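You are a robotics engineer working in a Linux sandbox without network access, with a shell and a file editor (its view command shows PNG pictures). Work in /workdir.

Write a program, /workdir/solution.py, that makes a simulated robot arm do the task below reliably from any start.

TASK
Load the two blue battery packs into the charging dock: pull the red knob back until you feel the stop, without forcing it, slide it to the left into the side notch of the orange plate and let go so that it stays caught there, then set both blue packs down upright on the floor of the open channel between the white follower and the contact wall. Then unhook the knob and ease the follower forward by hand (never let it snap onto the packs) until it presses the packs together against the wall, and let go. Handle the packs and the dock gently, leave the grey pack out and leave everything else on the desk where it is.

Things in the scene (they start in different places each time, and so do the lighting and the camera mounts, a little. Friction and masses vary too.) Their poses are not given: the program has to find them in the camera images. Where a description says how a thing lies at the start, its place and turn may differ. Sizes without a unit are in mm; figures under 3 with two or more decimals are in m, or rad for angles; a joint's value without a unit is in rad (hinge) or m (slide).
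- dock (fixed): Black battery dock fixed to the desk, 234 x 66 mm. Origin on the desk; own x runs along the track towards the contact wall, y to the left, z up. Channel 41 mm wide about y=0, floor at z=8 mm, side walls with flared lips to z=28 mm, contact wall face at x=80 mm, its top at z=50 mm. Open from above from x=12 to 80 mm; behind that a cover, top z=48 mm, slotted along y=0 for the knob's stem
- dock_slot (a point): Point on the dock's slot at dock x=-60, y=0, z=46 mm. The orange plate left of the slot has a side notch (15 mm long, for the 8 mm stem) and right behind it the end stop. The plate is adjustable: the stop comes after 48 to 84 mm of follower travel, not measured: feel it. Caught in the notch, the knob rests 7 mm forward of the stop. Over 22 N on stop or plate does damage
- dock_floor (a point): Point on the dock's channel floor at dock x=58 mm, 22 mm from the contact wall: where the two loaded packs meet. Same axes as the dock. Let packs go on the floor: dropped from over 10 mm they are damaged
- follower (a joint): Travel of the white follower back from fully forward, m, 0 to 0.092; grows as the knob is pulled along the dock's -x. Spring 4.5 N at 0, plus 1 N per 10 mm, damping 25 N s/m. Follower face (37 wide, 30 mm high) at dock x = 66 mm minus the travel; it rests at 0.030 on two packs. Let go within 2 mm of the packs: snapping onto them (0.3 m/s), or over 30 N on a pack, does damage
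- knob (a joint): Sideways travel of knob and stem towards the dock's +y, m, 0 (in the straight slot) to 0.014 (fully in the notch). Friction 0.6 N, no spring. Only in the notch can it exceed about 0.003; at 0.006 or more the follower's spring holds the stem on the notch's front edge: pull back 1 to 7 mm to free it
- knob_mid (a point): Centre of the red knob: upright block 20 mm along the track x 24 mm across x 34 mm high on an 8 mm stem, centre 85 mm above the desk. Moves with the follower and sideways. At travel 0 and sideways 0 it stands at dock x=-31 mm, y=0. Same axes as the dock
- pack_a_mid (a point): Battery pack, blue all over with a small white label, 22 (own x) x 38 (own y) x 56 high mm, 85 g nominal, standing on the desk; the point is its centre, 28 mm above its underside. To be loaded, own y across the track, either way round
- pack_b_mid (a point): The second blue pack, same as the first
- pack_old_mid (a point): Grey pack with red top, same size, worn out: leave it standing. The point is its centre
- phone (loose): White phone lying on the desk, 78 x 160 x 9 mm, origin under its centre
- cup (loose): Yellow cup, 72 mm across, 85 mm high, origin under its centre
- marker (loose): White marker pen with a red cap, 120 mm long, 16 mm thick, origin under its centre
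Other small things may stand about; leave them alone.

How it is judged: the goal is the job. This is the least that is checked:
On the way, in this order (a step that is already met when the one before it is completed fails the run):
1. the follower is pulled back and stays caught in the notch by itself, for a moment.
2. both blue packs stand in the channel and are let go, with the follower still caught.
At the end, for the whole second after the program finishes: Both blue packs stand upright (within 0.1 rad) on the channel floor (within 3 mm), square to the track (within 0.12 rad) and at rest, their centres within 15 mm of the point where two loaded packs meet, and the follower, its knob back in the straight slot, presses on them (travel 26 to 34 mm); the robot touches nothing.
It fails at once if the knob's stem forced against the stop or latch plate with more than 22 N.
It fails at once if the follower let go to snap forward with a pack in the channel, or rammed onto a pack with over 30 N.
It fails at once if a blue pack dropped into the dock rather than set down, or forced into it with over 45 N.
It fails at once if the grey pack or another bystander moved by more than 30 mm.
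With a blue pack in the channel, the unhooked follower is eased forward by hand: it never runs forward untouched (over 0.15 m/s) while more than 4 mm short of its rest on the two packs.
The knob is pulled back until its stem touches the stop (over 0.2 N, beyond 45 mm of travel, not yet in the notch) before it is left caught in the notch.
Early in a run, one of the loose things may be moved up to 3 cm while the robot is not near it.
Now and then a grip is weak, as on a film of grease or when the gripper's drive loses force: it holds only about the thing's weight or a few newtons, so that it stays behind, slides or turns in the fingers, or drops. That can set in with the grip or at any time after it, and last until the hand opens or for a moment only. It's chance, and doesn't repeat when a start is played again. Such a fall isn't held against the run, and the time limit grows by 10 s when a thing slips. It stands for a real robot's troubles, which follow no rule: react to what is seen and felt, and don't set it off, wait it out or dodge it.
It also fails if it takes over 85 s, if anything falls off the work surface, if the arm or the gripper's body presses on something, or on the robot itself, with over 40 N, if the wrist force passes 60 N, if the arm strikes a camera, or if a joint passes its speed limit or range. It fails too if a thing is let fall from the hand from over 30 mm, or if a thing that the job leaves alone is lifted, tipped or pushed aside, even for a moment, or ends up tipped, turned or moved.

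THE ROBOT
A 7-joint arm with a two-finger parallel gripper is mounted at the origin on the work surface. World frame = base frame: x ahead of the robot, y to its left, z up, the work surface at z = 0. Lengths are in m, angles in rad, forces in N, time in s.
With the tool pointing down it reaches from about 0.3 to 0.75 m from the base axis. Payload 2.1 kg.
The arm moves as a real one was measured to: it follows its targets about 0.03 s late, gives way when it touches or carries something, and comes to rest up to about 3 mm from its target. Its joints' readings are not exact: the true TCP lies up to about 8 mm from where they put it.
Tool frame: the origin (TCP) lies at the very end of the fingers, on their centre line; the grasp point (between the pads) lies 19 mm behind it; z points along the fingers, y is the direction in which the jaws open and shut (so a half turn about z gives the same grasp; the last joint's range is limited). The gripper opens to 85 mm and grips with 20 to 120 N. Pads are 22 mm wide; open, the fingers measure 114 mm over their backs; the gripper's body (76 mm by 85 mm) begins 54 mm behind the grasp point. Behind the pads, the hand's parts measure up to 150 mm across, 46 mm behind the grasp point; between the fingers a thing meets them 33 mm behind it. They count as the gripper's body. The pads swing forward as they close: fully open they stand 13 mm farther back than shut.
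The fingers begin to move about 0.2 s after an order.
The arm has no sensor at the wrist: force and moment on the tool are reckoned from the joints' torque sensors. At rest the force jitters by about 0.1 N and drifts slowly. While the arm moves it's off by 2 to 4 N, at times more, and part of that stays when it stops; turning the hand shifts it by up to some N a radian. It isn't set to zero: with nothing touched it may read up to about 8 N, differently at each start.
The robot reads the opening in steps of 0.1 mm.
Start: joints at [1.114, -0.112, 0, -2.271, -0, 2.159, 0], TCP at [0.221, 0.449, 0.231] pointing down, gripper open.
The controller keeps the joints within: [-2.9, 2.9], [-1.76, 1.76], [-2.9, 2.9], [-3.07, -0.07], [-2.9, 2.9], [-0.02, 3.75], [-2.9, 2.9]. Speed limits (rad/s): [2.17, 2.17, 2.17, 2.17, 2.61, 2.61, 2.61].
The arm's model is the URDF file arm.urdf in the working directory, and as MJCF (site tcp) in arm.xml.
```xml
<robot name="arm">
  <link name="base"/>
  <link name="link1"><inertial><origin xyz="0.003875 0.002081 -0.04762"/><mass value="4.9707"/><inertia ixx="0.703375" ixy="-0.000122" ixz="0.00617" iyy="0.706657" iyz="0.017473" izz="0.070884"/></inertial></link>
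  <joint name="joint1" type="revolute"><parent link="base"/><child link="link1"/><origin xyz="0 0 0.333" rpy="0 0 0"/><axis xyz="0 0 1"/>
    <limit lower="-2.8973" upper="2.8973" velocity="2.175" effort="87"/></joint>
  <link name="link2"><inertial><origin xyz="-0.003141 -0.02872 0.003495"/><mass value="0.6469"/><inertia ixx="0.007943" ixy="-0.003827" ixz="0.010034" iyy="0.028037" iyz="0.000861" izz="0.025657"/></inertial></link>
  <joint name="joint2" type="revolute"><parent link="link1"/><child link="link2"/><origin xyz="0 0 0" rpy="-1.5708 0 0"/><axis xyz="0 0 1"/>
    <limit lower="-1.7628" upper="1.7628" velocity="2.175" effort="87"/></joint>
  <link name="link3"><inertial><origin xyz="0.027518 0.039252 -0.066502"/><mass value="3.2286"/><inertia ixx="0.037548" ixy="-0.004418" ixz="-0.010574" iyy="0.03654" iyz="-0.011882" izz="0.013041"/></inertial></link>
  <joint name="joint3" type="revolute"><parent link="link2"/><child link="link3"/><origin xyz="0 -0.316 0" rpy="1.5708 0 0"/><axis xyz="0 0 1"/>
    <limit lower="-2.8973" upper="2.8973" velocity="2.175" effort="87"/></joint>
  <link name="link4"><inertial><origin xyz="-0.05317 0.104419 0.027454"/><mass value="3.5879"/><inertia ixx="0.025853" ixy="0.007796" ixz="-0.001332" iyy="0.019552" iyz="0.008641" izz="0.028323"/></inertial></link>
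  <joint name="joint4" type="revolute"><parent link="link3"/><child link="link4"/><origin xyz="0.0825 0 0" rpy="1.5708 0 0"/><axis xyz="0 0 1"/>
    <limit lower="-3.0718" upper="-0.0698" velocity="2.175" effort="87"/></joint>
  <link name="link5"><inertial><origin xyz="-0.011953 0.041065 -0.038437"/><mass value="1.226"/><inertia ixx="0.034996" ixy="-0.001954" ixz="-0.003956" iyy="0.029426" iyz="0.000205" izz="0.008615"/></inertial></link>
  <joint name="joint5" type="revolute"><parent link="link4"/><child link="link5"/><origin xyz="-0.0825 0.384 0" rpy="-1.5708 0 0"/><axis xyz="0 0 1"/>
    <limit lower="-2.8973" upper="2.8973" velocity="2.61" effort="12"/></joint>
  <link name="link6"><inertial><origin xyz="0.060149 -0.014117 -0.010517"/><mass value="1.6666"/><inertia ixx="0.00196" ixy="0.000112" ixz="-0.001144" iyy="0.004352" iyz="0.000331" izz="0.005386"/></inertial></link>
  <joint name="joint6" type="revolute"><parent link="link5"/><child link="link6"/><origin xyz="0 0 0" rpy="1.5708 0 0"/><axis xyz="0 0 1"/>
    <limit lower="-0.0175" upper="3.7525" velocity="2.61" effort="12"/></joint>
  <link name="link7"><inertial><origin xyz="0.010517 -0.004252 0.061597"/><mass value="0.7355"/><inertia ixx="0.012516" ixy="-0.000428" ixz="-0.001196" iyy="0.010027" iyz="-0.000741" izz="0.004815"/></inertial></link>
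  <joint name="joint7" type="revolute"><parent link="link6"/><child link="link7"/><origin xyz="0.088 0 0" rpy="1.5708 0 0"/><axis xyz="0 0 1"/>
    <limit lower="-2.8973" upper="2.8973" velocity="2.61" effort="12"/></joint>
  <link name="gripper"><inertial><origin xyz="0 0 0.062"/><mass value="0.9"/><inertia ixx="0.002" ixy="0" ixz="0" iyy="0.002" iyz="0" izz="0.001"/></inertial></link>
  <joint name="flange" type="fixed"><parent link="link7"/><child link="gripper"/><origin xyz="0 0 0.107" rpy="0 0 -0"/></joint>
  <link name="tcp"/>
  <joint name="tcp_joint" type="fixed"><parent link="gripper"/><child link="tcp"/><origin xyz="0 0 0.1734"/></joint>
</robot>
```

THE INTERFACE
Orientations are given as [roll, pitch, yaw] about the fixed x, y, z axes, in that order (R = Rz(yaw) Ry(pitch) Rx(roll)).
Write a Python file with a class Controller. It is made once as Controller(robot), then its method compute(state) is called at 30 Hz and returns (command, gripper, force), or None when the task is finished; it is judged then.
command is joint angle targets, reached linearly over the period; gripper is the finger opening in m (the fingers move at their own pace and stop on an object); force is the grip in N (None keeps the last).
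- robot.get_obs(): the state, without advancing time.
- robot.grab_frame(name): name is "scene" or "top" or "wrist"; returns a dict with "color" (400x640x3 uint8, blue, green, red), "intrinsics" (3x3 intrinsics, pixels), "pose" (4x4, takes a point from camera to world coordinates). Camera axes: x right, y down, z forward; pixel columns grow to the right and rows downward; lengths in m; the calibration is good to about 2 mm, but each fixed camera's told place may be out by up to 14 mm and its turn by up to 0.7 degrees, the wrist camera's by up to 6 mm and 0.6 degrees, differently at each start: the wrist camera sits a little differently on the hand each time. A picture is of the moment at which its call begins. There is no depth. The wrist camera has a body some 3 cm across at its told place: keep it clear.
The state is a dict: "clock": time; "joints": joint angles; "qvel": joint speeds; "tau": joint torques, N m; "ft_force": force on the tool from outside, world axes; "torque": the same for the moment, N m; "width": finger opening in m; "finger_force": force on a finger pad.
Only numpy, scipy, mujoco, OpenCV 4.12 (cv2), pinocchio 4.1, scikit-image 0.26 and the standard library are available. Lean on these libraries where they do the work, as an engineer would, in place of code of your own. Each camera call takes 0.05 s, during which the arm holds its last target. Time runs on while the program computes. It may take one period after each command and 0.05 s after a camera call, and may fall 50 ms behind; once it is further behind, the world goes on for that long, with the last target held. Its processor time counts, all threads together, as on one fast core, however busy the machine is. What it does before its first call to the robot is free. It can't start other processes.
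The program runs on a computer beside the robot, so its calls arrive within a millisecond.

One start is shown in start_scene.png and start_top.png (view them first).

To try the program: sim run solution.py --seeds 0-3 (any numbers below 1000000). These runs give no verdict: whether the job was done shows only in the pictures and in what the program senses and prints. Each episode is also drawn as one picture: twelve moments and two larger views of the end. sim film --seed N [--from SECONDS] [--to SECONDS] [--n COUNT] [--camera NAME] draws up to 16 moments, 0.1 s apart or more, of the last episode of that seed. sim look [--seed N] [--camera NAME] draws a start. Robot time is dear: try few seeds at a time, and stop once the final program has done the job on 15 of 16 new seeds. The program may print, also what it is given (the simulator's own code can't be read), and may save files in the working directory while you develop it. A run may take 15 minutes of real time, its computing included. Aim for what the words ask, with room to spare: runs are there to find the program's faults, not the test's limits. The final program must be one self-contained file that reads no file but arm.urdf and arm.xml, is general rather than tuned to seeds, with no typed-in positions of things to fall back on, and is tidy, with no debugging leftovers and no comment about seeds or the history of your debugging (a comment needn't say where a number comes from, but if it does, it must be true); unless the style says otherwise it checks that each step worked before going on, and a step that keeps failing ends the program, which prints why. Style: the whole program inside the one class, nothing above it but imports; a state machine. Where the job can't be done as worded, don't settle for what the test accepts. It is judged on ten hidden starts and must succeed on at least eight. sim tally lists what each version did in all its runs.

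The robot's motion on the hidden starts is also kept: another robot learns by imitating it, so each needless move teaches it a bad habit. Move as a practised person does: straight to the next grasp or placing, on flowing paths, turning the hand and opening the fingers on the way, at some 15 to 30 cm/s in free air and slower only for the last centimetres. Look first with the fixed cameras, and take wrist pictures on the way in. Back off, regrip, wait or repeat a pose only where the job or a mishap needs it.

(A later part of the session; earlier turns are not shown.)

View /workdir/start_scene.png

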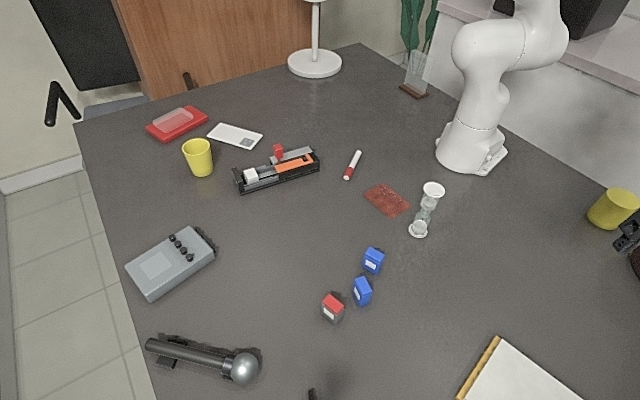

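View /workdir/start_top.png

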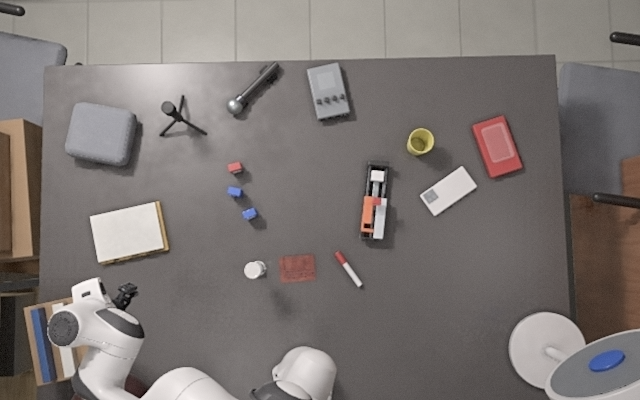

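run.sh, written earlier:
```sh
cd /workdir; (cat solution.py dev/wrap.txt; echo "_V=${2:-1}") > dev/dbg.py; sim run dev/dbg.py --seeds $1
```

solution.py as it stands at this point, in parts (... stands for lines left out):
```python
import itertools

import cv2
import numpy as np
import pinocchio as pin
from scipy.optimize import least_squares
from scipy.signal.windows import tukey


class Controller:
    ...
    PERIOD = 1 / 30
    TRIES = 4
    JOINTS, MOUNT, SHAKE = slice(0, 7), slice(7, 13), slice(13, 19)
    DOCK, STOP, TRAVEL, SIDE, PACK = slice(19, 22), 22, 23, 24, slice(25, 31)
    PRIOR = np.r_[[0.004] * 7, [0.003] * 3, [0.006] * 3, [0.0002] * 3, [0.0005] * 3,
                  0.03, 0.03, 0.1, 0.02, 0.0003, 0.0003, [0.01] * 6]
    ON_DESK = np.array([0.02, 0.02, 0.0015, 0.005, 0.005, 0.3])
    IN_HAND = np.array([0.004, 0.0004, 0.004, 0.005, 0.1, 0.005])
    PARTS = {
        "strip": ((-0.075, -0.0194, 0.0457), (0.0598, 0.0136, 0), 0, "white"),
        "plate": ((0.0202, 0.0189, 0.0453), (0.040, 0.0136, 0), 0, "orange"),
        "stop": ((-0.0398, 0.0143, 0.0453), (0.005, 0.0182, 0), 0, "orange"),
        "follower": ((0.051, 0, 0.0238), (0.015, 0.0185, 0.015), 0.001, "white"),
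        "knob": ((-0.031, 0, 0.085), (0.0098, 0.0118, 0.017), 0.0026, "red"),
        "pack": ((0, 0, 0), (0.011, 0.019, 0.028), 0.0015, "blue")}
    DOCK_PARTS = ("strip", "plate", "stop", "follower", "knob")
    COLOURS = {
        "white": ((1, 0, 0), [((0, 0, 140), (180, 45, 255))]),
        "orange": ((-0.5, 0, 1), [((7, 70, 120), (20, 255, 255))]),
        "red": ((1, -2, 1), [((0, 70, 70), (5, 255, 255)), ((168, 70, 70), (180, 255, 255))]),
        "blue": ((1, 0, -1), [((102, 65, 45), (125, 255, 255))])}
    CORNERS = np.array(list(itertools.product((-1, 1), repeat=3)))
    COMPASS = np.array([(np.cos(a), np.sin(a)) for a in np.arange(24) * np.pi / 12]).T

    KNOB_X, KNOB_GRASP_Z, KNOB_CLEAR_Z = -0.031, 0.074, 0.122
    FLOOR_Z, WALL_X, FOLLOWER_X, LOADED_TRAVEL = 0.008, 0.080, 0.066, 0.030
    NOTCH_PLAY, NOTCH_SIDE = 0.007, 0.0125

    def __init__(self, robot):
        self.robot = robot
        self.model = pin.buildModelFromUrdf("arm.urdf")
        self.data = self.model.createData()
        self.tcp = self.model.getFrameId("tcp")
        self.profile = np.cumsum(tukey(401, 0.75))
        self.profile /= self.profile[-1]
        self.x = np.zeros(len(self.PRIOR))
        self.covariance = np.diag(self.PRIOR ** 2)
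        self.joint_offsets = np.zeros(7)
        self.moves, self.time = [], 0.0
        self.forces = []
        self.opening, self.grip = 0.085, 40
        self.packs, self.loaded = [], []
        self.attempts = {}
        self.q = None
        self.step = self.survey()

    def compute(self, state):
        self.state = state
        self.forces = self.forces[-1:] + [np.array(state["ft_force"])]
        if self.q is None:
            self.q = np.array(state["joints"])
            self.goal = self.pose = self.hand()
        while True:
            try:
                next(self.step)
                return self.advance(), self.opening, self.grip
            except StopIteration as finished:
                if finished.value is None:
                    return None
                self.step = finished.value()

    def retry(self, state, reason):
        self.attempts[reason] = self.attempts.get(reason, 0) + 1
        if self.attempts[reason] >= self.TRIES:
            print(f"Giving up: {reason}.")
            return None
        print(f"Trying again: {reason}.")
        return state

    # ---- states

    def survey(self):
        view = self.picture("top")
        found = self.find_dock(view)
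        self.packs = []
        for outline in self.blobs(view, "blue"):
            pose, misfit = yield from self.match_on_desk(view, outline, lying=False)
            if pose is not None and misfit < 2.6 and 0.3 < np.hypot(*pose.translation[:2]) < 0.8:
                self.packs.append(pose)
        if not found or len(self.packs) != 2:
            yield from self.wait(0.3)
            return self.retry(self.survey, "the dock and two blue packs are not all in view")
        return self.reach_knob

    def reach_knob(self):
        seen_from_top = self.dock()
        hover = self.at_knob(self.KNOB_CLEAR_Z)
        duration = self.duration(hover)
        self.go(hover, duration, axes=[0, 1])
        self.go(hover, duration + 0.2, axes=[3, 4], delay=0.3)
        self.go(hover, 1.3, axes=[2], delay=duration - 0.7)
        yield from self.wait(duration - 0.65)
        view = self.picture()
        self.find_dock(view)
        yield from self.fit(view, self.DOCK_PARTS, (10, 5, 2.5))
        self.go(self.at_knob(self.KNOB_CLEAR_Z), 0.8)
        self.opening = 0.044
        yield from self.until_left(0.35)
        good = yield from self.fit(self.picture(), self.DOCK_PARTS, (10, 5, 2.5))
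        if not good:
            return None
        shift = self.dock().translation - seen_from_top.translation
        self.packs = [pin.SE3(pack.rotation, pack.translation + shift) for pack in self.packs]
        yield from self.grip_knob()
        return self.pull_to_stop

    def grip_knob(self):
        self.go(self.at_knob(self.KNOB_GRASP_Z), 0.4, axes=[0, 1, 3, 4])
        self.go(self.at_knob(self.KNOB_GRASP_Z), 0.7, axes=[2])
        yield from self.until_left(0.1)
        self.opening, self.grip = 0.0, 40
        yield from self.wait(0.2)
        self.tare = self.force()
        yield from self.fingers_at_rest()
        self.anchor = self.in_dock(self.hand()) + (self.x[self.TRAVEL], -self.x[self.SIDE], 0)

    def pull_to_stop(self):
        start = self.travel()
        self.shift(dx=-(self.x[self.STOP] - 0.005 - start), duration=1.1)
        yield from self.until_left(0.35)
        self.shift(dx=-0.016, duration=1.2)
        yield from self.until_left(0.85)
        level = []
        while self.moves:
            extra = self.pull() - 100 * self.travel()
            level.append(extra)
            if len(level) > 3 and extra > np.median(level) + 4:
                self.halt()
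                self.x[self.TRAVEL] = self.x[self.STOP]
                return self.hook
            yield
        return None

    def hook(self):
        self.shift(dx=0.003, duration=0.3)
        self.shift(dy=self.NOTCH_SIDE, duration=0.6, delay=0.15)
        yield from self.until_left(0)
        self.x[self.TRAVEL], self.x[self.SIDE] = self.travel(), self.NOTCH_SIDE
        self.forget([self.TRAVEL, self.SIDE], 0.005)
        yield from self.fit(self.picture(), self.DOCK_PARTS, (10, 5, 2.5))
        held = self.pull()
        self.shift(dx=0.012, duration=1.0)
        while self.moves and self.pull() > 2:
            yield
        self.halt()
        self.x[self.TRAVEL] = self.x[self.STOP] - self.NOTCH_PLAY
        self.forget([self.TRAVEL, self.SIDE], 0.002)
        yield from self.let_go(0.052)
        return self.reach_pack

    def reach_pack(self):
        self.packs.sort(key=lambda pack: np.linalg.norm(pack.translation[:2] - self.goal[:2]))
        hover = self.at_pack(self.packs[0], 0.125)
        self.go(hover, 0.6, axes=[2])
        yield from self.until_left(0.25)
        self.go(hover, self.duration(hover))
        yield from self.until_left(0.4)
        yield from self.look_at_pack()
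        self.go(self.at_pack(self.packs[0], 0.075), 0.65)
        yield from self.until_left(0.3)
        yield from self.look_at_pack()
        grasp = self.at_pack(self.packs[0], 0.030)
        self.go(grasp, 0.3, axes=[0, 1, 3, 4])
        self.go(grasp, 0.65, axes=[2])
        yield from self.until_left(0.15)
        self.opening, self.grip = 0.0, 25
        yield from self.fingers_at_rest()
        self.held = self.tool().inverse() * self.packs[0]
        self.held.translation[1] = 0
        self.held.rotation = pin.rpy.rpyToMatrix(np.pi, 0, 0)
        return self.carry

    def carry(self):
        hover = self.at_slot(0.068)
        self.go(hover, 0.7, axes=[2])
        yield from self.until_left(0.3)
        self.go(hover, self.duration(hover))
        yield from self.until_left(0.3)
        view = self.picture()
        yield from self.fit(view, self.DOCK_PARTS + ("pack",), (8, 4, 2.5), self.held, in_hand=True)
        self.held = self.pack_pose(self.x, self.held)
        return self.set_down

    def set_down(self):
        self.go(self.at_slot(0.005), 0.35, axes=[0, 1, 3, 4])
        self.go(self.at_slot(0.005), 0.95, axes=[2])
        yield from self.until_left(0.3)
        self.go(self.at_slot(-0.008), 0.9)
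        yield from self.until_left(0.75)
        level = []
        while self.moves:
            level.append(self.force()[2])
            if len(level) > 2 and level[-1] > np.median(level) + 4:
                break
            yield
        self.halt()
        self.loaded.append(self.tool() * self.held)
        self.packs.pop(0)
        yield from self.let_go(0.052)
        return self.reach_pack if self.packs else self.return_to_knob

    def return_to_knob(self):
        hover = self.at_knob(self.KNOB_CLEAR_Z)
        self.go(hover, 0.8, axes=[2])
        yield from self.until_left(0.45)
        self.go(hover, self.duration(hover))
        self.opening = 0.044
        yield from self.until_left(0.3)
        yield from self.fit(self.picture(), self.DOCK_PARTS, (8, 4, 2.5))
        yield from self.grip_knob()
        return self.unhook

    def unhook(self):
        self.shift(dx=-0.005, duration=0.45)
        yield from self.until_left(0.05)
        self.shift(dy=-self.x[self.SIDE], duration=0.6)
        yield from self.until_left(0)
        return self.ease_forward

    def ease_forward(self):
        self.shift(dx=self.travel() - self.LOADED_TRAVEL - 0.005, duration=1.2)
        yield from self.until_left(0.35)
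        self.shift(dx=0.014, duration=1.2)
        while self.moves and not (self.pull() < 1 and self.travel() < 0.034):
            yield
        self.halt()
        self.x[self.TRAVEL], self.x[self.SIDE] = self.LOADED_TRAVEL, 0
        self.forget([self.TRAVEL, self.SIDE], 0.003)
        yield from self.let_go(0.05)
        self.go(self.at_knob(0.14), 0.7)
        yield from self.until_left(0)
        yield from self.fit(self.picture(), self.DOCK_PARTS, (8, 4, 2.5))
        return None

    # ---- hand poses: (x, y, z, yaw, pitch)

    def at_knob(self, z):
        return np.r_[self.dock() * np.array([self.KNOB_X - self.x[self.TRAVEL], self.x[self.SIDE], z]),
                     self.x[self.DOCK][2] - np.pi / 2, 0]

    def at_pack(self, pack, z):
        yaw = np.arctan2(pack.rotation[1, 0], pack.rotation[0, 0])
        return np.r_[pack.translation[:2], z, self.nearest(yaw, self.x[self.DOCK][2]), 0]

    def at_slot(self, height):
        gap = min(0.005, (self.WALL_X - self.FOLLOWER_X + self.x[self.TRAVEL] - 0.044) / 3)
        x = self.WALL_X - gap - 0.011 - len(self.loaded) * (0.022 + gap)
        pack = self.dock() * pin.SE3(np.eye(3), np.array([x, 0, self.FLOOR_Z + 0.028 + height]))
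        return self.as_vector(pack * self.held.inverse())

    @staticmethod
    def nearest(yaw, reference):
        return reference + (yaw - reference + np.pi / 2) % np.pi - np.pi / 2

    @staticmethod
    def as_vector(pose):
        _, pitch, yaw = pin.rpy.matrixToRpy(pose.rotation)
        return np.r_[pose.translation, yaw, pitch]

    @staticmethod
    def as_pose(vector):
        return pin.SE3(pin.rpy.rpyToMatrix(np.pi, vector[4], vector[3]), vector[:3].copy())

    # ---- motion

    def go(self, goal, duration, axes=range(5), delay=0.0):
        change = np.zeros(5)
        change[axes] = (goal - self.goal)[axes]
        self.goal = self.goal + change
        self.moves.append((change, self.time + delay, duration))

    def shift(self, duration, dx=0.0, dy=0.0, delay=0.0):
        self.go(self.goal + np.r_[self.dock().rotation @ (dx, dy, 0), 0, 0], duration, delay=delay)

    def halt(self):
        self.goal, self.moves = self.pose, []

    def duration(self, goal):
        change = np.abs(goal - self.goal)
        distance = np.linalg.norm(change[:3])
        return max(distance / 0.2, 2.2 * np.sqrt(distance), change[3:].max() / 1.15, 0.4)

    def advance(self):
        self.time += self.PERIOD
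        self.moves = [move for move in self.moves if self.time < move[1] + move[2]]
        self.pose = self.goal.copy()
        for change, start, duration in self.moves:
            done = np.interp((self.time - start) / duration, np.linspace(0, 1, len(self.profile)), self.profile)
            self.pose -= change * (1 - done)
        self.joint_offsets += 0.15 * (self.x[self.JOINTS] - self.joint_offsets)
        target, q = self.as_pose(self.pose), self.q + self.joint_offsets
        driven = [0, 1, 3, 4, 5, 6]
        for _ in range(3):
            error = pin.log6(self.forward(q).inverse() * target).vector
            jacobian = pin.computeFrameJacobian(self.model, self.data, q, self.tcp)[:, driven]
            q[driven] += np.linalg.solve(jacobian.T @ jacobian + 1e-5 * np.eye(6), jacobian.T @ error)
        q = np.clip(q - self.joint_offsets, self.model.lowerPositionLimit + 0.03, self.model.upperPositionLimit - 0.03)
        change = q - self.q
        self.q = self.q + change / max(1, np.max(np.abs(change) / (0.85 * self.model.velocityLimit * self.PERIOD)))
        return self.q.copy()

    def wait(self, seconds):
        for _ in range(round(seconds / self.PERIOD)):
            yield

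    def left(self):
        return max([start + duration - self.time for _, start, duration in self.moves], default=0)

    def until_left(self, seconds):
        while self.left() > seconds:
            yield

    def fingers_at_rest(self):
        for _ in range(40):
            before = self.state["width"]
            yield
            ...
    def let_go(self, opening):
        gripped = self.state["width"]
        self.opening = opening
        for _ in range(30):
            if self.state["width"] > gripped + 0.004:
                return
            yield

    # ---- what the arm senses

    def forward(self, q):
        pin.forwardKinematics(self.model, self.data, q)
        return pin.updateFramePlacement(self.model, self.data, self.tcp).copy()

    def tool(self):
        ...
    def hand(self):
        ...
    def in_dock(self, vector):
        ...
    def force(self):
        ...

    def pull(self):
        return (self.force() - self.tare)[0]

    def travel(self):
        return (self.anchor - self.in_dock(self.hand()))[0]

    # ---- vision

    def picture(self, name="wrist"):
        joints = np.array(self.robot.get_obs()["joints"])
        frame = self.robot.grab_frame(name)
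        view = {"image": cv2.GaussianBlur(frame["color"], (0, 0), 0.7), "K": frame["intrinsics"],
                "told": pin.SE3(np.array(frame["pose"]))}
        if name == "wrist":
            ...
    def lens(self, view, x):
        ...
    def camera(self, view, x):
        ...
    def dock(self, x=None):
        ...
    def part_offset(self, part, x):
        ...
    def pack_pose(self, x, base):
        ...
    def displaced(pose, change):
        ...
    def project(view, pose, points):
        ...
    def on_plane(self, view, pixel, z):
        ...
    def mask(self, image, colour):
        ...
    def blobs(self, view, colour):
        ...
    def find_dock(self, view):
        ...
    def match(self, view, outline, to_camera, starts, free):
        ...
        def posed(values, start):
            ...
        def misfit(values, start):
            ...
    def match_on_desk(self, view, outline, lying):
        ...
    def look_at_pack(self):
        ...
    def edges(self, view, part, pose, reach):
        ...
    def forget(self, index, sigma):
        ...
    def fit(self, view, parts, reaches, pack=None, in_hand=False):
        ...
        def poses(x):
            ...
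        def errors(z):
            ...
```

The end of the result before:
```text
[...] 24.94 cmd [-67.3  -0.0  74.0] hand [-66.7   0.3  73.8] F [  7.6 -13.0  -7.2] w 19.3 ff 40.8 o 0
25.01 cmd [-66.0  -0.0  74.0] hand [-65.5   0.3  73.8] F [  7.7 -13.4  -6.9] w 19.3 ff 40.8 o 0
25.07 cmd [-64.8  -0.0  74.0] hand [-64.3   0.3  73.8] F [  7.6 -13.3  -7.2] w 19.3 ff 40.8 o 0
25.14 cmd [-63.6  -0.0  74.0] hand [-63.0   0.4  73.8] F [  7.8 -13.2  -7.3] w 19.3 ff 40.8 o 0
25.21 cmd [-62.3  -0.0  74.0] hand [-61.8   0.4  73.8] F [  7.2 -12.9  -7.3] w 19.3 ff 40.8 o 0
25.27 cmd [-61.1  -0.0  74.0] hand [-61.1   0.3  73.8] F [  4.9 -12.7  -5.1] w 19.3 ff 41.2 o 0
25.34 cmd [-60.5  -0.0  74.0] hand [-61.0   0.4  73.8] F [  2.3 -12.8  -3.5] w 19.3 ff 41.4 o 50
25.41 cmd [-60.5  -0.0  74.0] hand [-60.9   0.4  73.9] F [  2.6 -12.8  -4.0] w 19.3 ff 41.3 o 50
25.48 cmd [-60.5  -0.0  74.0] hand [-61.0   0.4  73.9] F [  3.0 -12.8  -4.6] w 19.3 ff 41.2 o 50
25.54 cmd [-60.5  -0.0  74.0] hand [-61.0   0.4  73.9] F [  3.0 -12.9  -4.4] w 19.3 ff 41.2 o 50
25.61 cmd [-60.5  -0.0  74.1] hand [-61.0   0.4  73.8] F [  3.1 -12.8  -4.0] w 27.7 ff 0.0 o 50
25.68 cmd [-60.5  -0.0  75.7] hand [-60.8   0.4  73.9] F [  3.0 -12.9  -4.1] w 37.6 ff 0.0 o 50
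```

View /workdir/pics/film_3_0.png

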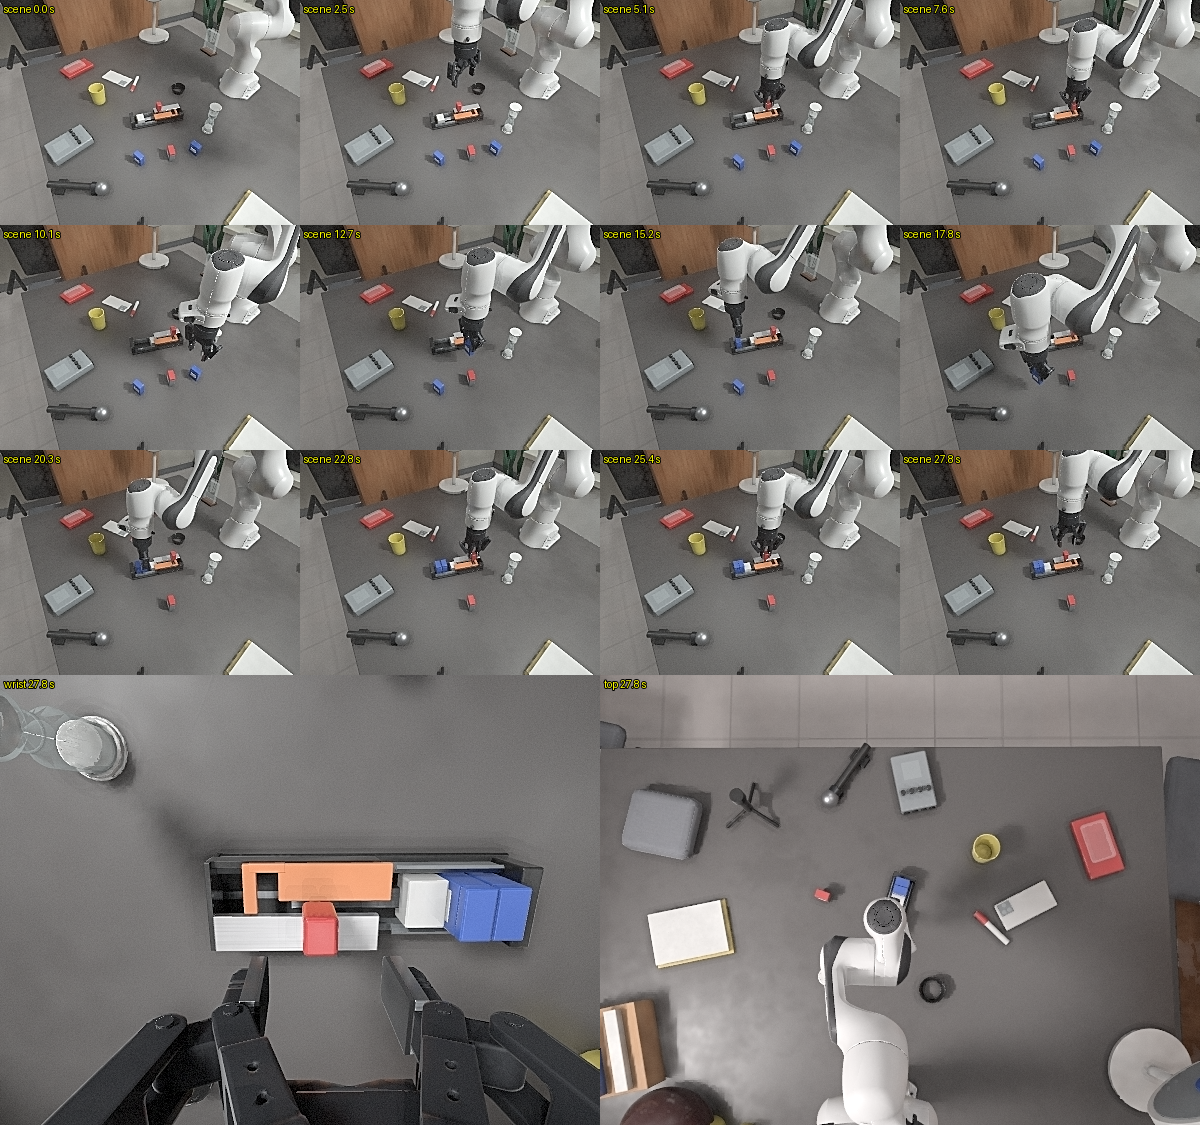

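```bash
cd /workdir; cat > dev/t.py <<'E'
import sys,pickle; sys.path.insert(0,'.')
from solution import *
np.set_printoptions(precision=3,suppress=True,linewidth=200)
d=pickle.load(open('data/start0.pkl','rb')); log,pics,ev=pickle.load(open('data/run0.pkl','rb'))
def ray(T,K,uv): r=T[:3,:3]@np.linalg.solve(K,[*uv,1]); return T[:3,3],r/np.linalg.norm(r)
def tri(rs):
    A=sum(np.eye(3)-np.outer(r,r) for o,r in rs); return np.linalg.solve(A,sum((np.eye(3)-np.outer(r,r))@o for o,r in rs))
print('top',tri([ray(d['scene']['pose'],d['scene']['intrinsics'],(431,191)),ray(d['top']['pose'],d['top']['intrinsics'],(249,271))]))
o,r=ray(pics[3]['told'],pics[3]['K'],(133,66)); print('base',o-r*o[2]/r[2])
_,P=pickle.load(open('data/probe2.pkl','rb')); f={p[0]:p[1] for p in P}
print('top',tri([ray(d['scene']['pose'],d['scene']['intrinsics'],(431,191)),ray(f['moving']['pose'],f['moving']['intrinsics'],(640,196)),ray(pics[11]['told'],pics[11]['K'],(32,42))]))
c=Controller(None); out=[]
for k in (6,9):
    v=pics[k]; v['mount']=pin.SE3(v['mount']); x=v['x1']
    base=pin.SE3(pin.rpy.rpyToMatrix(np.pi,0,0),np.array([0,0,.002]))
    T=c.lens(v,x).inverse()*c.pack_pose(x,base)
    Y,Z=np.meshgrid(np.linspace(-.025,.025,501),np.linspace(.035,-.035,701))
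    im=cv2.remap(v['image'],c.project(v,T,np.stack([Y*0-.011,Y,Z],-1)).astype(np.float32),None,cv2.INTER_CUBIC)
    for z in range(50,700,100): cv2.line(im,(0,z),(40,z),(0,255,255))
    out.append(im)
cv2.imwrite('pics/m.png',np.hstack(out))
E
python dev/t.py
```

View /workdir/pics/m.png

```text
top [0.312 0.133 0.166]
base [0.307 0.128 0.   ]
top [0.311 0.121 0.131]
```

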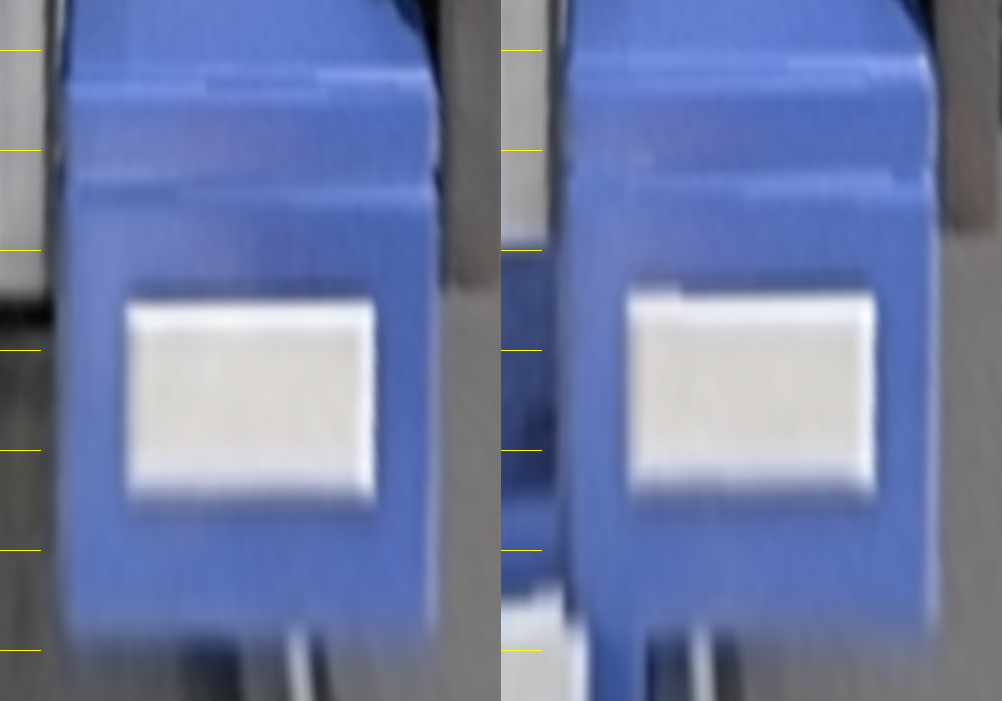

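```bash
cd /workdir; cat > dev/t.py <<'E'
import sys,pickle; sys.path.insert(0,'.')
from solution import *
d=pickle.load(open('data/start0.pkl','rb')); f=d['scene']; T=np.linalg.inv(f['pose'])
im=cv2.resize(f['color'][160:260,380:480],None,fx=8,fy=8,interpolation=cv2.INTER_CUBIC)
r=f['pose'][:3,:3]@np.linalg.solve(f['intrinsics'],[416.5,232,1]); o=f['pose'][:3,3]; b=o-r*o[2]/r[2]; print(b)
for z in np.arange(0,.21,.02):
    p=f['intrinsics']@(T[:3,:3]@(b+[0,0,z])+T[:3,3]); u=tuple(((p[:2]/p[2]-[380,160]+.5)*8).astype(int)); cv2.circle(im,u,3,(0,0,255),-1); cv2.putText(im,'%.2f'%z,u,0,.5,(0,0,255))
cv2.imwrite('pics/m.png',im)
E
python dev/t.py
```

View /workdir/pics/m.png

```text
[ 2.87065841e-01  1.28086014e-01 -1.11022302e-16]
```

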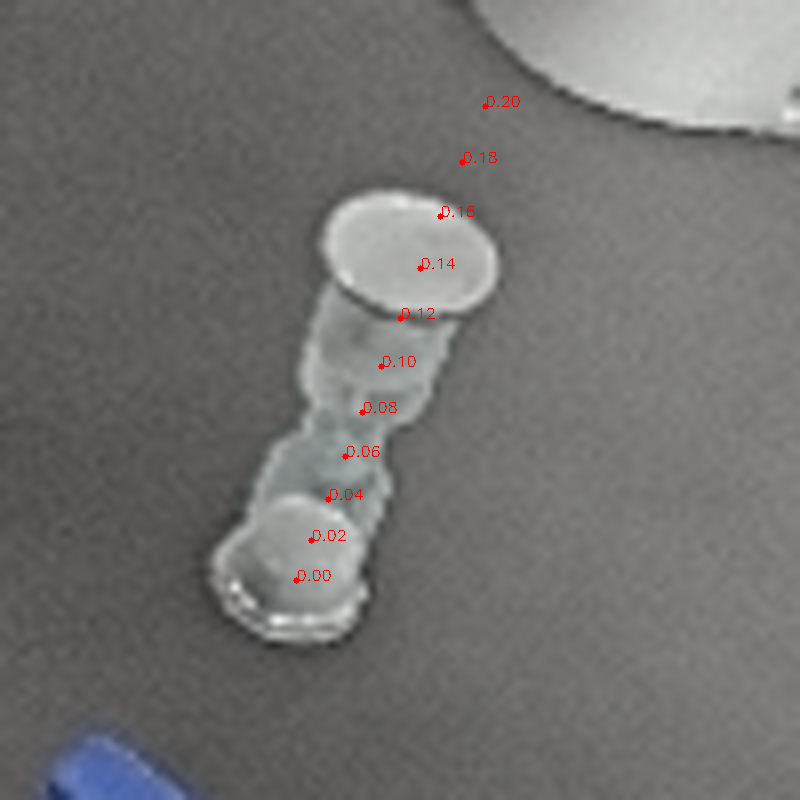

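```bash
cd /workdir; cat > dev/edit1.py <<'E'
s=open('solution.py').read()
a=s.index('    # ---- states'); b=s.index('    # ---- hand poses')
states='''    # ---- states

    def survey(self):
        view = self.picture("top")
        found = self.find_dock(view)
        self.packs = []
        for outline in self.blobs(view, "blue"):
            pose, misfit = yield from self.match_on_desk(view, outline, lying=False)
            if pose is not None and misfit < 2.6 and 0.3 < np.hypot(*pose.translation[:2]) < 0.8:
                self.packs.append(pose)
        if not found or len(self.packs) != 2:
            yield from self.wait(0.3)
            return self.retry(self.survey, "the dock and two blue packs are not all in view")
        return self.reach_knob

    def reach_knob(self):
        seen_from_top = self.dock()
        hover = self.at_knob(self.KNOB_CLEAR_Z)
        duration = self.duration(hover)
        self.go(hover, duration, axes=[0, 1])
        self.go(hover, duration + 0.3, axes=[3, 4], delay=0.3)
        self.go(hover, 1.4, axes=[2], delay=duration - 0.7)
        yield from self.wait(duration - 0.45)
        view = self.picture()
        self.find_dock(view)
        yield from self.fit(view, self.DOCK_PARTS, (10, 5, 2.5))
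        self.go(self.at_knob(self.KNOB_CLEAR_Z), 0.7)
        self.opening = self.KNOB_OPENING
        shift = self.dock().translation - seen_from_top.translation
        self.packs = [pin.SE3(pack.rotation, pack.translation + shift) for pack in self.packs]
        return self.take_knob

    def take_knob(self):
        yield from self.until_left(0.35)
        if not (yield from self.look_at_knob()):
            return self.retry(self.take_knob, "the knob is not seen clearly")
        grasp = self.at_knob(self.KNOB_GRASP_Z)
        aside = np.linalg.norm((grasp - self.goal)[:2])
        self.go(grasp, max(0.4, 2.5 * np.sqrt(aside)), axes=[0, 1, 3, 4])
        if aside > 0.007:
            yield from self.until_left(0.3)
        self.go(grasp, 0.75, axes=[2])
        yield from self.until_left(0.2)
        yield from self.close(self.KNOB_GRIP)
        self.anchor = self.in_dock(self.hand()) + (self.x[self.TRAVEL], -self.x[self.SIDE], 0)
        if abs(self.state["width"] - self.KNOB_WIDTH) > 0.003:
            return self.retry(self.back_off_knob, "the fingers did not close on the knob")
        if self.x[self.SIDE] > 0.004:
            return self.hook if self.packs else self.unhook
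        return self.pull_to_stop if self.packs else self.ease_forward

    def pull_to_stop(self):
        stop = self.x[self.STOP]
        distance = stop - self.travel() + self.GIVE * self.spring(stop) - 0.010
        if distance > 0:
            self.shift(dx=-distance, duration=0.5 + 9 * distance)

        def excess():
            return self.pull() - self.spring(self.travel())

        def blocked():
            return excess() > 10 or not self.has_knob()

        yield from self.until_left(0.35, blocked)
        yield from self.creep((-0.015, 0, 0), 0.03, lambda: blocked() or (
            self.stalled(0) and self.travel() > stop - 0.003 and excess() > 1))
        if not self.has_knob() or abs(self.travel() - stop) > 0.004:
            return self.retry(self.rest_knob, "the knob did not reach the stop")
        return self.hook

    def hook(self):
        self.shift(dx=0.003, duration=0.3)
        self.shift(dy=self.NOTCH_SIDE - self.side(), duration=0.6, delay=0.1)
        yield from self.until_left(0)
        self.shift(dx=0.005, duration=0.5)
        yield from self.until_left(0.3)
        yield from self.unload(0.016)
        caught = self.pull() < 4 and self.travel() > self.x[self.STOP] - self.NOTCH_PLAY - 0.004
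        self.expect_knob(self.travel(), self.side())
        if not (caught and (yield from self.look_at_knob()) and self.x[self.SIDE] > 0.007):
            return self.retry(self.rest_knob, "the knob is not caught in the notch")
        yield from self.let_go(self.PACK_OPENING)
        return self.reach_pack

    def rest_knob(self):
        yield from self.unload(0.1, speed=0.025)
        self.expect_knob(self.travel(), self.side())
        return self.back_off_knob

    def back_off_knob(self):
        yield from self.let_go(self.KNOB_OPENING)
        self.go(self.at_height(self.KNOB_CLEAR_Z), 0.7)
        return self.take_knob

    def reach_pack(self):
        self.packs.sort(key=lambda pack: np.linalg.norm(pack.translation[:2] - self.goal[:2]))
        hover = self.at_pack(self.packs[0], 0.05)
        from_knob = self.in_dock(self.goal)[0] < 0
        self.go(self.at_height(0.145 if from_knob else 0.118), 0.8)
        yield from self.until_left(0.45)
        duration = self.duration(np.r_[hover[:2], self.goal[2], hover[3:]])
        self.go(hover, duration, axes=[0, 1, 3, 4])
        self.go(hover, 0.85, axes=[2], delay=duration - 0.5)
        yield from self.until_left(0.47)
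        yield from self.look_at_pack()
        grasp = self.at_pack(self.packs[0], 0.001)
        if np.linalg.norm((grasp - self.goal)[:2]) > 0.008 or abs(grasp[3] - self.goal[3]) > 0.3 or self.inliers["pack"] < 25:
            self.go(grasp, 0.6, axes=[0, 1, 3, 4])
            yield from self.until_left(0.1)
            yield from self.look_at_pack()
            grasp = self.at_pack(self.packs[0], 0.001)
        self.go(grasp, 0.4, axes=[0, 1, 3, 4])
        self.go(grasp, 0.8, axes=[2])
        yield from self.until_left(0.2)
        yield from self.close(self.PACK_GRIP)
        self.held = self.tool().inverse() * self.packs[0]
        self.held.translation[1] = 0
        self.held.rotation = pin.rpy.rpyToMatrix(np.pi, 0, 0)
        return self.carry

    def carry(self):
        hover = self.at_slot(0.080)
        self.go(hover, 0.8, axes=[2])
        yield from self.until_left(0.4, self.lost)
        if not self.lost():
            duration = self.duration(hover)
            self.go(hover, duration)
            yield from self.until_left(0.2, self.lost)
        if self.lost():
            return self.search
        view = self.picture()
        yield from self.fit(view, self.DOCK_PARTS + ("pack",), (8, 4, 2.5), self.held, in_hand=True)
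        self.held = self.pack_pose(self.x, self.held)
        return self.set_down

    def search(self):
        print("lost")
        self.halt()
        self.go(self.at_height(0.17), 1)
        yield from self.until_left(0)
        self.picture(); self.picture("scene")
        return None

    def set_down(self):
        self.go(self.at_slot(0.006), 0.35, axes=[0, 1, 3, 4])
        self.go(self.at_slot(0.006), 1.15, axes=[2])
        level = []

        def touched():
            level.append(self.force()[2])
            return level[-1] > np.median(level[-12:]) + (6 if self.left() > 0.2 else 3.5) or self.lost()

        yield from self.until_left(0.25, touched)
        yield from self.creep((0, 0, -0.012), 0.014, touched)
        if self.lost():
            return self.search
        self.loaded.append(self.tool() * self.held)
        print("set at", self.dock().actInv(self.loaded[-1].translation) * 1e3)
        self.packs.pop(0)
        yield from self.let_go(self.PACK_OPENING)
        return self.reach_pack if self.packs else self.return_to_knob

    def return_to_knob(self):
        hover = self.at_knob(self.KNOB_CLEAR_Z)
        self.go(hover, 0.9, axes=[2])
        yield from self.until_left(0.5)
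        self.go(hover, self.duration(hover))
        self.opening = self.KNOB_OPENING
        return self.take_knob

    def unhook(self):
        free = self.x[self.STOP] - self.NOTCH_PLAY + 0.001
        self.shift(dx=-0.005, duration=0.4)
        yield from self.until_left(0.25)
        yield from self.creep((-0.015, 0, 0), 0.012, lambda: self.travel() > free or not self.has_knob())
        self.shift(dy=-self.side(), duration=0.6)
        yield from self.until_left(0)
        self.expect_knob(self.travel(), self.side())
        if not ((yield from self.look_at_knob()) and self.x[self.SIDE] < 0.003):
            return self.retry(self.rest_knob, "the knob did not come out of the notch")
        return self.ease_forward

    def ease_forward(self):
        distance = self.travel() - self.LOADED_TRAVEL - 0.006
        if distance > 0:
            self.shift(dx=distance, duration=0.6 + 18 * distance)
        yield from self.until_left(0.35, lambda: self.pull() < -5)
        yield from self.unload(0.03)
        self.expect_knob(self.travel(), self.side())
        yield from self.let_go(self.KNOB_OPENING)
        self.go(self.at_height(0.135), 0.75)
        return self.inspect

    def inspect(self):
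        yield from self.until_left(0)
        yield from self.look_at_knob()
        return None

    # ---- steps shared by the states

    def close(self, grip):
        self.opening, self.grip = 0.0, grip
        yield from self.wait(0.25)
        self.tare, self.trimming = self.force(), False
        for _ in range(40):
            before = self.state["width"]
            yield
            if abs(self.state["width"] - before) < 0.0003:
                break
        self.trimming = self.state["width"] > 0.03

    def let_go(self, opening):
        gripped = self.state["width"]
        self.opening = opening
        for _ in range(30):
            if self.state["width"] > min(gripped + 0.003, opening - 0.001):
                break
            yield
        self.trimming = True

    def creep(self, velocity, limit, done):
        step = np.r_[self.dock().rotation @ velocity, 0, 0] * self.PERIOD
        for tick in range(1, round(limit / np.linalg.norm(step)) + 1):
            if done():
                break
            self.goal = self.goal + step * min(1, tick / 4)
            yield
        self.halt()

    def unload(self, limit, speed=0.018):
        yield from self.creep((speed, 0, 0), limit, lambda: self.pull() < -5 or (self.pull() < 2.5 and self.stalled(0)))

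    def expect_knob(self, travel, side):
        self.x[self.TRAVEL], self.x[self.SIDE] = travel, side
        self.forget([self.TRAVEL, self.SIDE], 0.005)

    def look_at_knob(self):
        yield from self.fit(self.picture(), self.DOCK_PARTS, (10, 5, 2.5))
        return self.inliers["knob"] >= 5

'''
s=s[:a]+states+s[b:]
s=s.replace('''    NOTCH_PLAY, NOTCH_SIDE = 0.007, 0.0125
''','''    NOTCH_PLAY, NOTCH_SIDE = 0.007, 0.0125
    KNOB_WIDTH, KNOB_OPENING, KNOB_GRIP = 0.0195, 0.044, 40
    PACK_OPENING, PACK_GRIP = 0.050, 25
    GIVE = 0.0006
''')
s=s.replace('''        self.forces = []
''','''        self.forces, self.trail, self.commanded = deque(maxlen=2), deque(maxlen=4), deque(maxlen=2)
        self.trim, self.trimming = np.zeros(5), True
''').replace("import itertools\n","import itertools\nfrom collections import deque\n")
s=s.replace('''        self.forces = self.forces[-1:] + [np.array(state["ft_force"])]
''','''        self.forces.append(np.array(state["ft_force"]))
        self.trail.append(self.hand())
''')
s=s.replace('''        return np.r_[pack.translation[:2], z, self.nearest(yaw, self.x[self.DOCK][2]), 0]
''','''        return np.r_[pack.translation + (0, 0, z), self.nearest(yaw, self.x[self.DOCK][2]), 0]

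    def at_height(self, z):
        return np.r_[self.goal[:2], z, self.goal[3:]]
''')
s=s.replace('''        target, q = self.as_pose(self.pose),''','''        if self.trimming and self.commanded and np.linalg.norm((self.pose - self.commanded[0])[:2]) < 0.001:
            self.trim[:2] = np.clip(self.trim[:2] + 0.08 * (self.commanded[0] - self.trail[-1])[:2], -0.003, 0.003)
        self.commanded.append(self.pose)
        target, q = self.as_pose(self.pose + self.trim),''')
a=s.index('    def until_left'); b=s.index('    # ---- what the arm')
s=s[:a]+'''    def until_left(self, seconds, unless=lambda: False):
        while self.left() > seconds and not unless():
            yield

'''+s[b:]
s=s.replace('''    # ---- vision
''','''    def side(self):
        return (self.in_dock(self.hand()) - self.anchor)[1]

    @staticmethod
    def spring(travel):
        return 4.5 + 100 * travel

    def stalled(self, axis):
        return abs((self.in_dock(self.trail[-1]) - self.in_dock(self.trail[0]))[axis]) < 0.0004

    def has_knob(self):
        return abs(self.state["width"] - self.KNOB_WIDTH) < 0.004

    def lost(self):
        return self.state["width"] < 0.018

    # ---- vision
''')
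open('solution.py','w').write(s)
E
python dev/edit1.py
python - <<'E'
s=open('/workdir/dev/wrap.txt').read()
s=s.replace("""        if r is None or""","""        if s.opening==0 and st['finger_force']<0.7*s.grip and len(s._log)>3 and s._log[-2]['st']['finger_force']>=0.7*s.grip: print(f"  DIP {st['clock']:.2f} {n} ff {st['finger_force']:.1f}")
        if r is None or""")
open('/workdir/dev/wrap.txt','w').write(s)
E
bash dev/run.sh 1-4
```

```text
seed 1: ran (33.67 s, 0.61 s of it while the program computed)
  peaks (forces smoothed over 0.04 s; joint_speed as a share of its limit): {'wrist_N': 16.61, 'joint_speed': 0.68}
  printed:
      2.9 pic1 ok=True [39, 47, 19, 12, 7] mount [ 0.  -0.2  0.9  2.8 -2.5 -0.5] dock [ 632.3 -120.5  200.1] stop/trav/side [78.   0.1 -0. ] 
      3.8 pic2 ok=True [40, 53, 26, 18, 19] mount [ 3.  -3.4 -1.4  7.6 -5.4 -0.7] dock [ 628.9 -115.1  200. ] stop/trav/side [77.9  0.2 -0.1] 
      8.3 pic3 ok=True [17, 48, 19, 14, 19] mount [ 3.2 -3.1 -0.9  9.4 -6.9 -1.9] dock [ 628.9 -115.1  201.6] stop/trav/side [77.9 70.3 11.6] 
      10.8 pic4 ok=True [31] mount [ 3.1 -3.  -1.1  9.6 -6.5 -1.8] dock [ 628.7 -115.1  201.8] stop/trav/side [77.9 70.3 11.5] pack [ -0.6  -0.1  -0.9  -0.1  -0.6 -17.4]
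      11.4 pic5 ok=True [51] mount [ 2.9 -2.9 -1.5  9.9 -6.  -1.7] dock [ 628.3 -115.   202. ] stop/trav/side [77.9 70.2 11.5] pack [ 0.2  0.2 -1.6 -0.1 -1.  -5.7]
      14.7 pic6 ok=True [29, 38, 0, 23, 0, 69] mount [ 5.  -2.6 -2.2  6.1 -4.9  4.9] dock [ 629.9 -115.1  196.4] stop/trav/side [77.9 70.1 11.6] pack [ 2.  -0.5 -0.2 -1.1 -6.3  0.5]
    set at [64.   0.  33.4]
      19.2 pic7 ok=True [45] mount [ 4.9 -2.5 -2.2  6.1 -4.8  4.9] dock [ 629.8 -115.1  196.5] stop/trav/side [77.9 70.1 11.6] pack [ -0.1   0.3  -1.4   0.4  -0.7 -11. ]
      22.6 pic8 ok=True [35, 47, 0, 19, 0, 63] mount [ 4.7 -2.6 -2.6  5.4 -3.4  5.3] dock [ 629.3 -114.9  196.4] stop/trav/side [77.8 70.  11.5] pack [  0.9  -0.4   0.6  -1.2 -15.4   0.8]
    set at [37.   0.  33.1]
      26.4 pic9 ok=True [36, 49, 19, 14, 19] mount [ 4.6 -2.5 -2.5  5.9 -3.1  5.3] dock [ 629.4 -114.7  197.1] stop/trav/side [77.9 70.1 11.7] 
      28.8 pic10 ok=True [32, 58, 31, 14, 19] mount [ 4.7 -2.6 -2.3  5.7 -3.5  5.5] dock [ 629.3 -114.5  197.3] stop/trav/side [77.9 73.9  0.6] 
      31.6 pic11 ok=True [44, 50, 26, 10, 17] mount [ 4.7 -2.6 -2.2  6.  -3.4  5.3] dock [ 629.4 -114.4  197.8] stop/trav/side [77.9 29.9  0.7] 
    reach_knob@0.0 take_knob@3.1 pull_to_stop@5.0 hook@6.7 reach_pack@8.7 carry@12.5 set_down@14.9 reach_pack@16.9 carry@20.3 set_down@22.8 return_to_knob@24.9 take_knob@25.4 unhook@27.5 ease_forward@28.9 inspect@30.9
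    log 1 max cpu ms 62
seed 2: ran (31.87 s, 0.43 s of it while the program computed)
  peaks (forces smoothed over 0.04 s; joint_speed as a share of its limit): {'wrist_N': 16.9, 'joint_speed': 0.71}
  printed:
      2.9 pic1 ok=True [36, 43, 19, 12, 5] mount [-0.   0.2 -0.5  2.  -3.6 -0.8] dock [ 476.8 -181.7 -263.3] stop/trav/side [58.6  0.1 -0. ] 
      3.8 pic2 ok=True [41, 54, 26, 18, 17] mount [ -0.5  -4.7  -3.7   4.6 -11.3  -1.7] dock [ 469.6 -175.7 -258.7] stop/trav/side [58.3  0.1 -0.2] 
      8.0 pic3 ok=True [18, 44, 25, 22, 17] mount [ -0.1  -4.2  -2.7   6.3 -13.1  -5.2] dock [ 469.7 -176.4 -253.6] stop/trav/side [58.3 50.8 11.1] 
      10.3 pic4 ok=True [27] mount [ -0.1  -4.2  -2.7   6.3 -13.1  -5.2] dock [ 469.7 -176.3 -253.6] stop/trav/side [58.3 50.8 11. ] pack [ 0.   0.3 -0.5 -0.2 -0.1 16.2]
      13.3 pic5 ok=True [30, 43, 0, 26, 0, 43] mount [  0.9  -4.5  -3.8   3.9 -10.6   0.4] dock [ 470.1 -175.2 -255.1] stop/trav/side [58.3 50.6 11.1] pack [ 0.5 -0.5 -0.8 -1.5 11.3  0.1]
    set at [64.  0. 35.]
      17.7 pic6 ok=True [16] mount [  0.9  -4.5  -3.8   3.8 -10.6   0.3] dock [ 470.  -175.2 -255.2] stop/trav/side [58.3 50.6 11.1] pack [  0.2   4.1  -0.9   0.4  -0.3 -55.7]
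      18.4 pic7 ok=True [33] mount [  0.9  -4.5  -3.7   3.8 -10.6   0.3] dock [ 470.  -175.2 -255.2] stop/trav/side [58.3 50.6 11.1] pack [  0.1   0.9  -0.5  -0.   -0.1 -21.4]
      21.9 pic8 ok=True [36, 44, 4, 23, 6, 11] mount [ 0.5 -5.2 -3.7  1.  -8.7  0.5] dock [ 469.5 -174.6 -254.8] stop/trav/side [58.2 50.6 11.4] pack [ -0.3  -0.2  -0.3  -0.4 -21.4   0.5]
    set at [37.  -0.  35.1]
      25.3 pic9 ok=True [42, 44, 26, 15, 13] mount [ 0.5 -4.8 -3.7  2.8 -8.2  0.5] dock [ 469.4 -174.8 -254.6] stop/trav/side [58.2 50.6 11.5] 
      27.5 pic10 ok=True [36, 53, 33, 21, 17] mount [ 0.5 -4.8 -3.7  2.7 -8.4  0.4] dock [ 469.3 -174.7 -254.1] stop/trav/side [58.3 54.2  0.5] 
      30.0 pic11 ok=True [46, 54, 26, 18, 11] mount [ 0.5 -4.7 -3.6  3.  -8.4  0.1] dock [ 469.4 -174.6 -253.3] stop/trav/side [58.3 30.4 -0.4] 
    reach_knob@0.0 take_knob@3.1 pull_to_stop@5.0 hook@6.6 reach_pack@8.4 carry@11.3 set_down@13.5 reach_pack@15.3 carry@19.4 set_down@22.1 return_to_knob@23.9 take_knob@24.2 unhook@26.4 ease_forward@27.7 inspect@29.2
    log 2 max cpu ms 67
seed 3: ran (33.18 s)
  peaks (forces smoothed over 0.04 s; joint_speed as a share of its limit): {'wrist_N': 18.08, 'joint_speed': 0.69}
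  printed:
      2.9 pic1 ok=True [40, 45, 19, 12, 7] mount [ 0.  -0.3  1.1  3.4 -2.7 -0.5] dock [ 524.  -141.5   44.2] stop/trav/side [74.7 -0.   0.1] 
      3.8 pic2 ok=True [37, 54, 21, 18, 12] mount [ 0.6 -1.8  0.4  4.7 -4.6 -1.2] dock [ 522.1 -139.5   45.4] stop/trav/side [74.6  0.   0.1] 
      8.4 pic3 ok=True [18, 49, 22, 17, 7] mount [ 0.8 -1.5  1.3  6.3 -6.3 -1. ] dock [ 522.2 -139.9   44. ] stop/trav/side [74.5 67.1 11.1] 
      10.6 pic4 ok=True [22] mount [ 0.8 -1.5  1.3  6.2 -6.3 -1. ] dock [ 522.2 -139.9   44. ] stop/trav/side [74.5 67.1 11.1] pack [ 0.2  0.2 -0.4 -0.1  0.  27.3]
      11.3 pic5 ok=True [28] mount [ 0.7 -1.5  1.2  6.4 -6.2 -1. ] dock [ 522.  -139.9   44.1] stop/trav/side [74.5 67.1 11.1] pack [ 0.2  0.6 -0.2 -0.1 -0.4 16. ]
      14.4 pic6 ok=True [25, 33, 0, 25, 0, 42] mount [ 0.5 -0.6  0.8  6.3 -3.4  5.5] dock [ 521.4 -139.9   40. ] stop/trav/side [74.5 66.8 11. ] pack [  2.8  -0.5   2.2  -2.4 -15.5   0.8]
    set at [64.3 -0.  29.9]
      19.1 pic7 ok=True [27] mount [ 0.6 -0.6  0.8  6.4 -3.7  5.5] dock [ 521.4 -140.1   39.6] stop/trav/side [74.5 66.8 11. ] pack [ 0.3  0.7 -0.9  1.7 -0.1 57.7]
      19.7 pic8 ok=True [29] mount [ 0.6 -0.6  0.8  6.4 -3.7  5.5] dock [ 521.4 -140.1   39.6] stop/trav/side [74.5 66.8 11. ] pack [ 0.5  0.7 -0.4 -0.3  0.1  5.3]
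      22.9 pic9 ok=True [33, 45, 0, 21, 0, 29] mount [ 0.1 -0.5  0.3  6.3 -1.7  6.2] dock [ 520.6 -139.8   39.7] stop/trav/side [74.5 66.8 10.9] pack [  2.   -0.5   2.3  -1.3 -22.7   0.9]
    set at [37.1 -0.1 32.8]
      26.5 pic10 ok=True [37, 48, 26, 11, 19] mount [ 0.  -0.4  0.6  6.9 -1.1  6.3] dock [ 520.7 -139.8   40.5] stop/trav/side [74.5 66.8 11.1] 
      28.9 pic11 ok=True [37, 56, 30, 15, 6] mount [ 0.1 -0.7  0.8  6.5 -1.5  6.9] dock [ 520.4 -139.8   39.5] stop/trav/side [74.5 71.1  0.5] 
      31.7 pic12 ok=True [48, 54, 26, 9, 12] mount [ 0.1 -0.6  0.8  6.6 -1.5  6.6] dock [ 520.5 -139.8   40. ] stop/trav/side [74.5 29.9  0.1] 
    reach_knob@0.0 take_knob@3.1 pull_to_stop@5.0 hook@6.8 reach_pack@8.8 carry@12.4 set_down@14.6 reach_pack@16.9 carry@20.8 set_down@23.1 return_to_knob@25.1 take_knob@25.5 unhook@27.7 ease_forward@29.1 inspect@31.0
    log 4 max cpu ms 72
seed 4: ran (30.7 s)
  peaks (forces smoothed over 0.04 s; joint_speed as a share of its limit): {'wrist_N': 18.12, 'joint_speed': 0.74}
  printed:
      2.5 pic1 ok=True [44, 44, 19, 12, 7] mount [-0.   0.7 -2.4  2.3 -4.7 -1.4] dock [ 616.6  -14.2 -252.5] stop/trav/side [79.6 -0.   0. ] 
      3.4 pic2 ok=True [39, 54, 26, 18, 11] mount [ 0.3  0.1 -4.   1.2 -7.6 -2.2] dock [ 614.1  -13.9 -251.3] stop/trav/side [79.5 -0.1 -0. ] 
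      7.9 pic3 ok=True [19, 43, 24, 14, 11] mount [ 0.4  0.3 -4.   1.5 -8.4 -1. ] dock [ 613.9  -13.9 -254.1] stop/trav/side [79.5 71.7 10.5] 
      10.2 pic4 ok=True [35] mount [ 0.5  0.7 -4.   2.6 -8.7 -0.8] dock [ 613.8  -14.3 -254.4] stop/trav/side [79.5 71.7 10.4] pack [ 0.3 -0.2 -1.6  1.8 -1.2  0.1]
      10.8 pic5 ok=True [50] mount [ 0.2  1.1 -4.3  3.8 -7.9 -0.6] dock [ 613.1  -14.4 -253.7] stop/trav/side [79.5 71.7 10.4] pack [ 0.3 -0.2 -1.6 -0.3 -2.8 -2.4]
      13.0 pic6 ok=True [30, 34, 0, 24, 0, 64] mount [ 1.2  0.8 -4.7  1.8 -6.4  5.4] dock [ 613.   -14.3 -258.3] stop/trav/side [79.5 71.6 10.5] pack [ 0.4 -0.4 -0.5 -2.4 11.4  0.3]
    set at [63.9 -0.  34.3]
      17.1 pic7 ok=True [44] mount [ 1.2  1.1 -5.   2.5 -6.1  5.6] dock [ 612.8  -14.4 -258.2] stop/trav/side [79.5 71.6 10.5] pack [-0.   0.2 -1.2  1.5 -1.5  9.2]
      20.0 pic8 ok=True [37, 45, 0, 19, 0, 64] mount [ 0.9  1.2 -5.3  2.7 -4.7  5.8] dock [ 612.2  -14.1 -257.4] stop/trav/side [79.6 71.6 10.4] pack [ 0.5 -0.2  0.3 -1.6  3.1  0.7]
    set at [37.1 -0.1 30. ]
      23.9 pic9 ok=True [35, 44, 22, 10, 18] mount [ 0.9  1.2 -5.3  2.6 -4.5  5.8] dock [ 612.2  -14.  -257.2] stop/trav/side [79.5 71.6 10.5] 
      26.3 pic10 ok=True [31, 55, 29, 13, 13] mount [ 1.   1.  -5.2  2.2 -5.   5.7] dock [ 612.1  -13.8 -257.4] stop/trav/side [79.5 74.3 -0. ] 
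      29.2 pic11 ok=True [42, 54, 26, 10, 11] mount [ 1.   0.9 -5.1  2.2 -4.9  5.8] dock [ 612.2  -13.8 -257.3] stop/trav/side [79.5 29.7  0. ] 
    reach_knob@0.0 take_knob@2.6 pull_to_stop@4.5 hook@6.3 reach_pack@8.3 carry@11.9 set_down@13.1 reach_pack@15.2 carry@18.2 set_down@20.1 return_to_knob@22.4 take_knob@22.9 unhook@25.0 ease_forward@26.4 inspect@28.5
    log 3 max cpu ms 77
seed 1 drawn, picture: /workdir/pics/film_7_1.png
seed 2 drawn, picture: /workdir/pics/film_7_2.png
seed 3 drawn, picture: /workdir/pics/film_7_3.png
seed 4 drawn, picture: /workdir/pics/film_7_4.png
4 run
```

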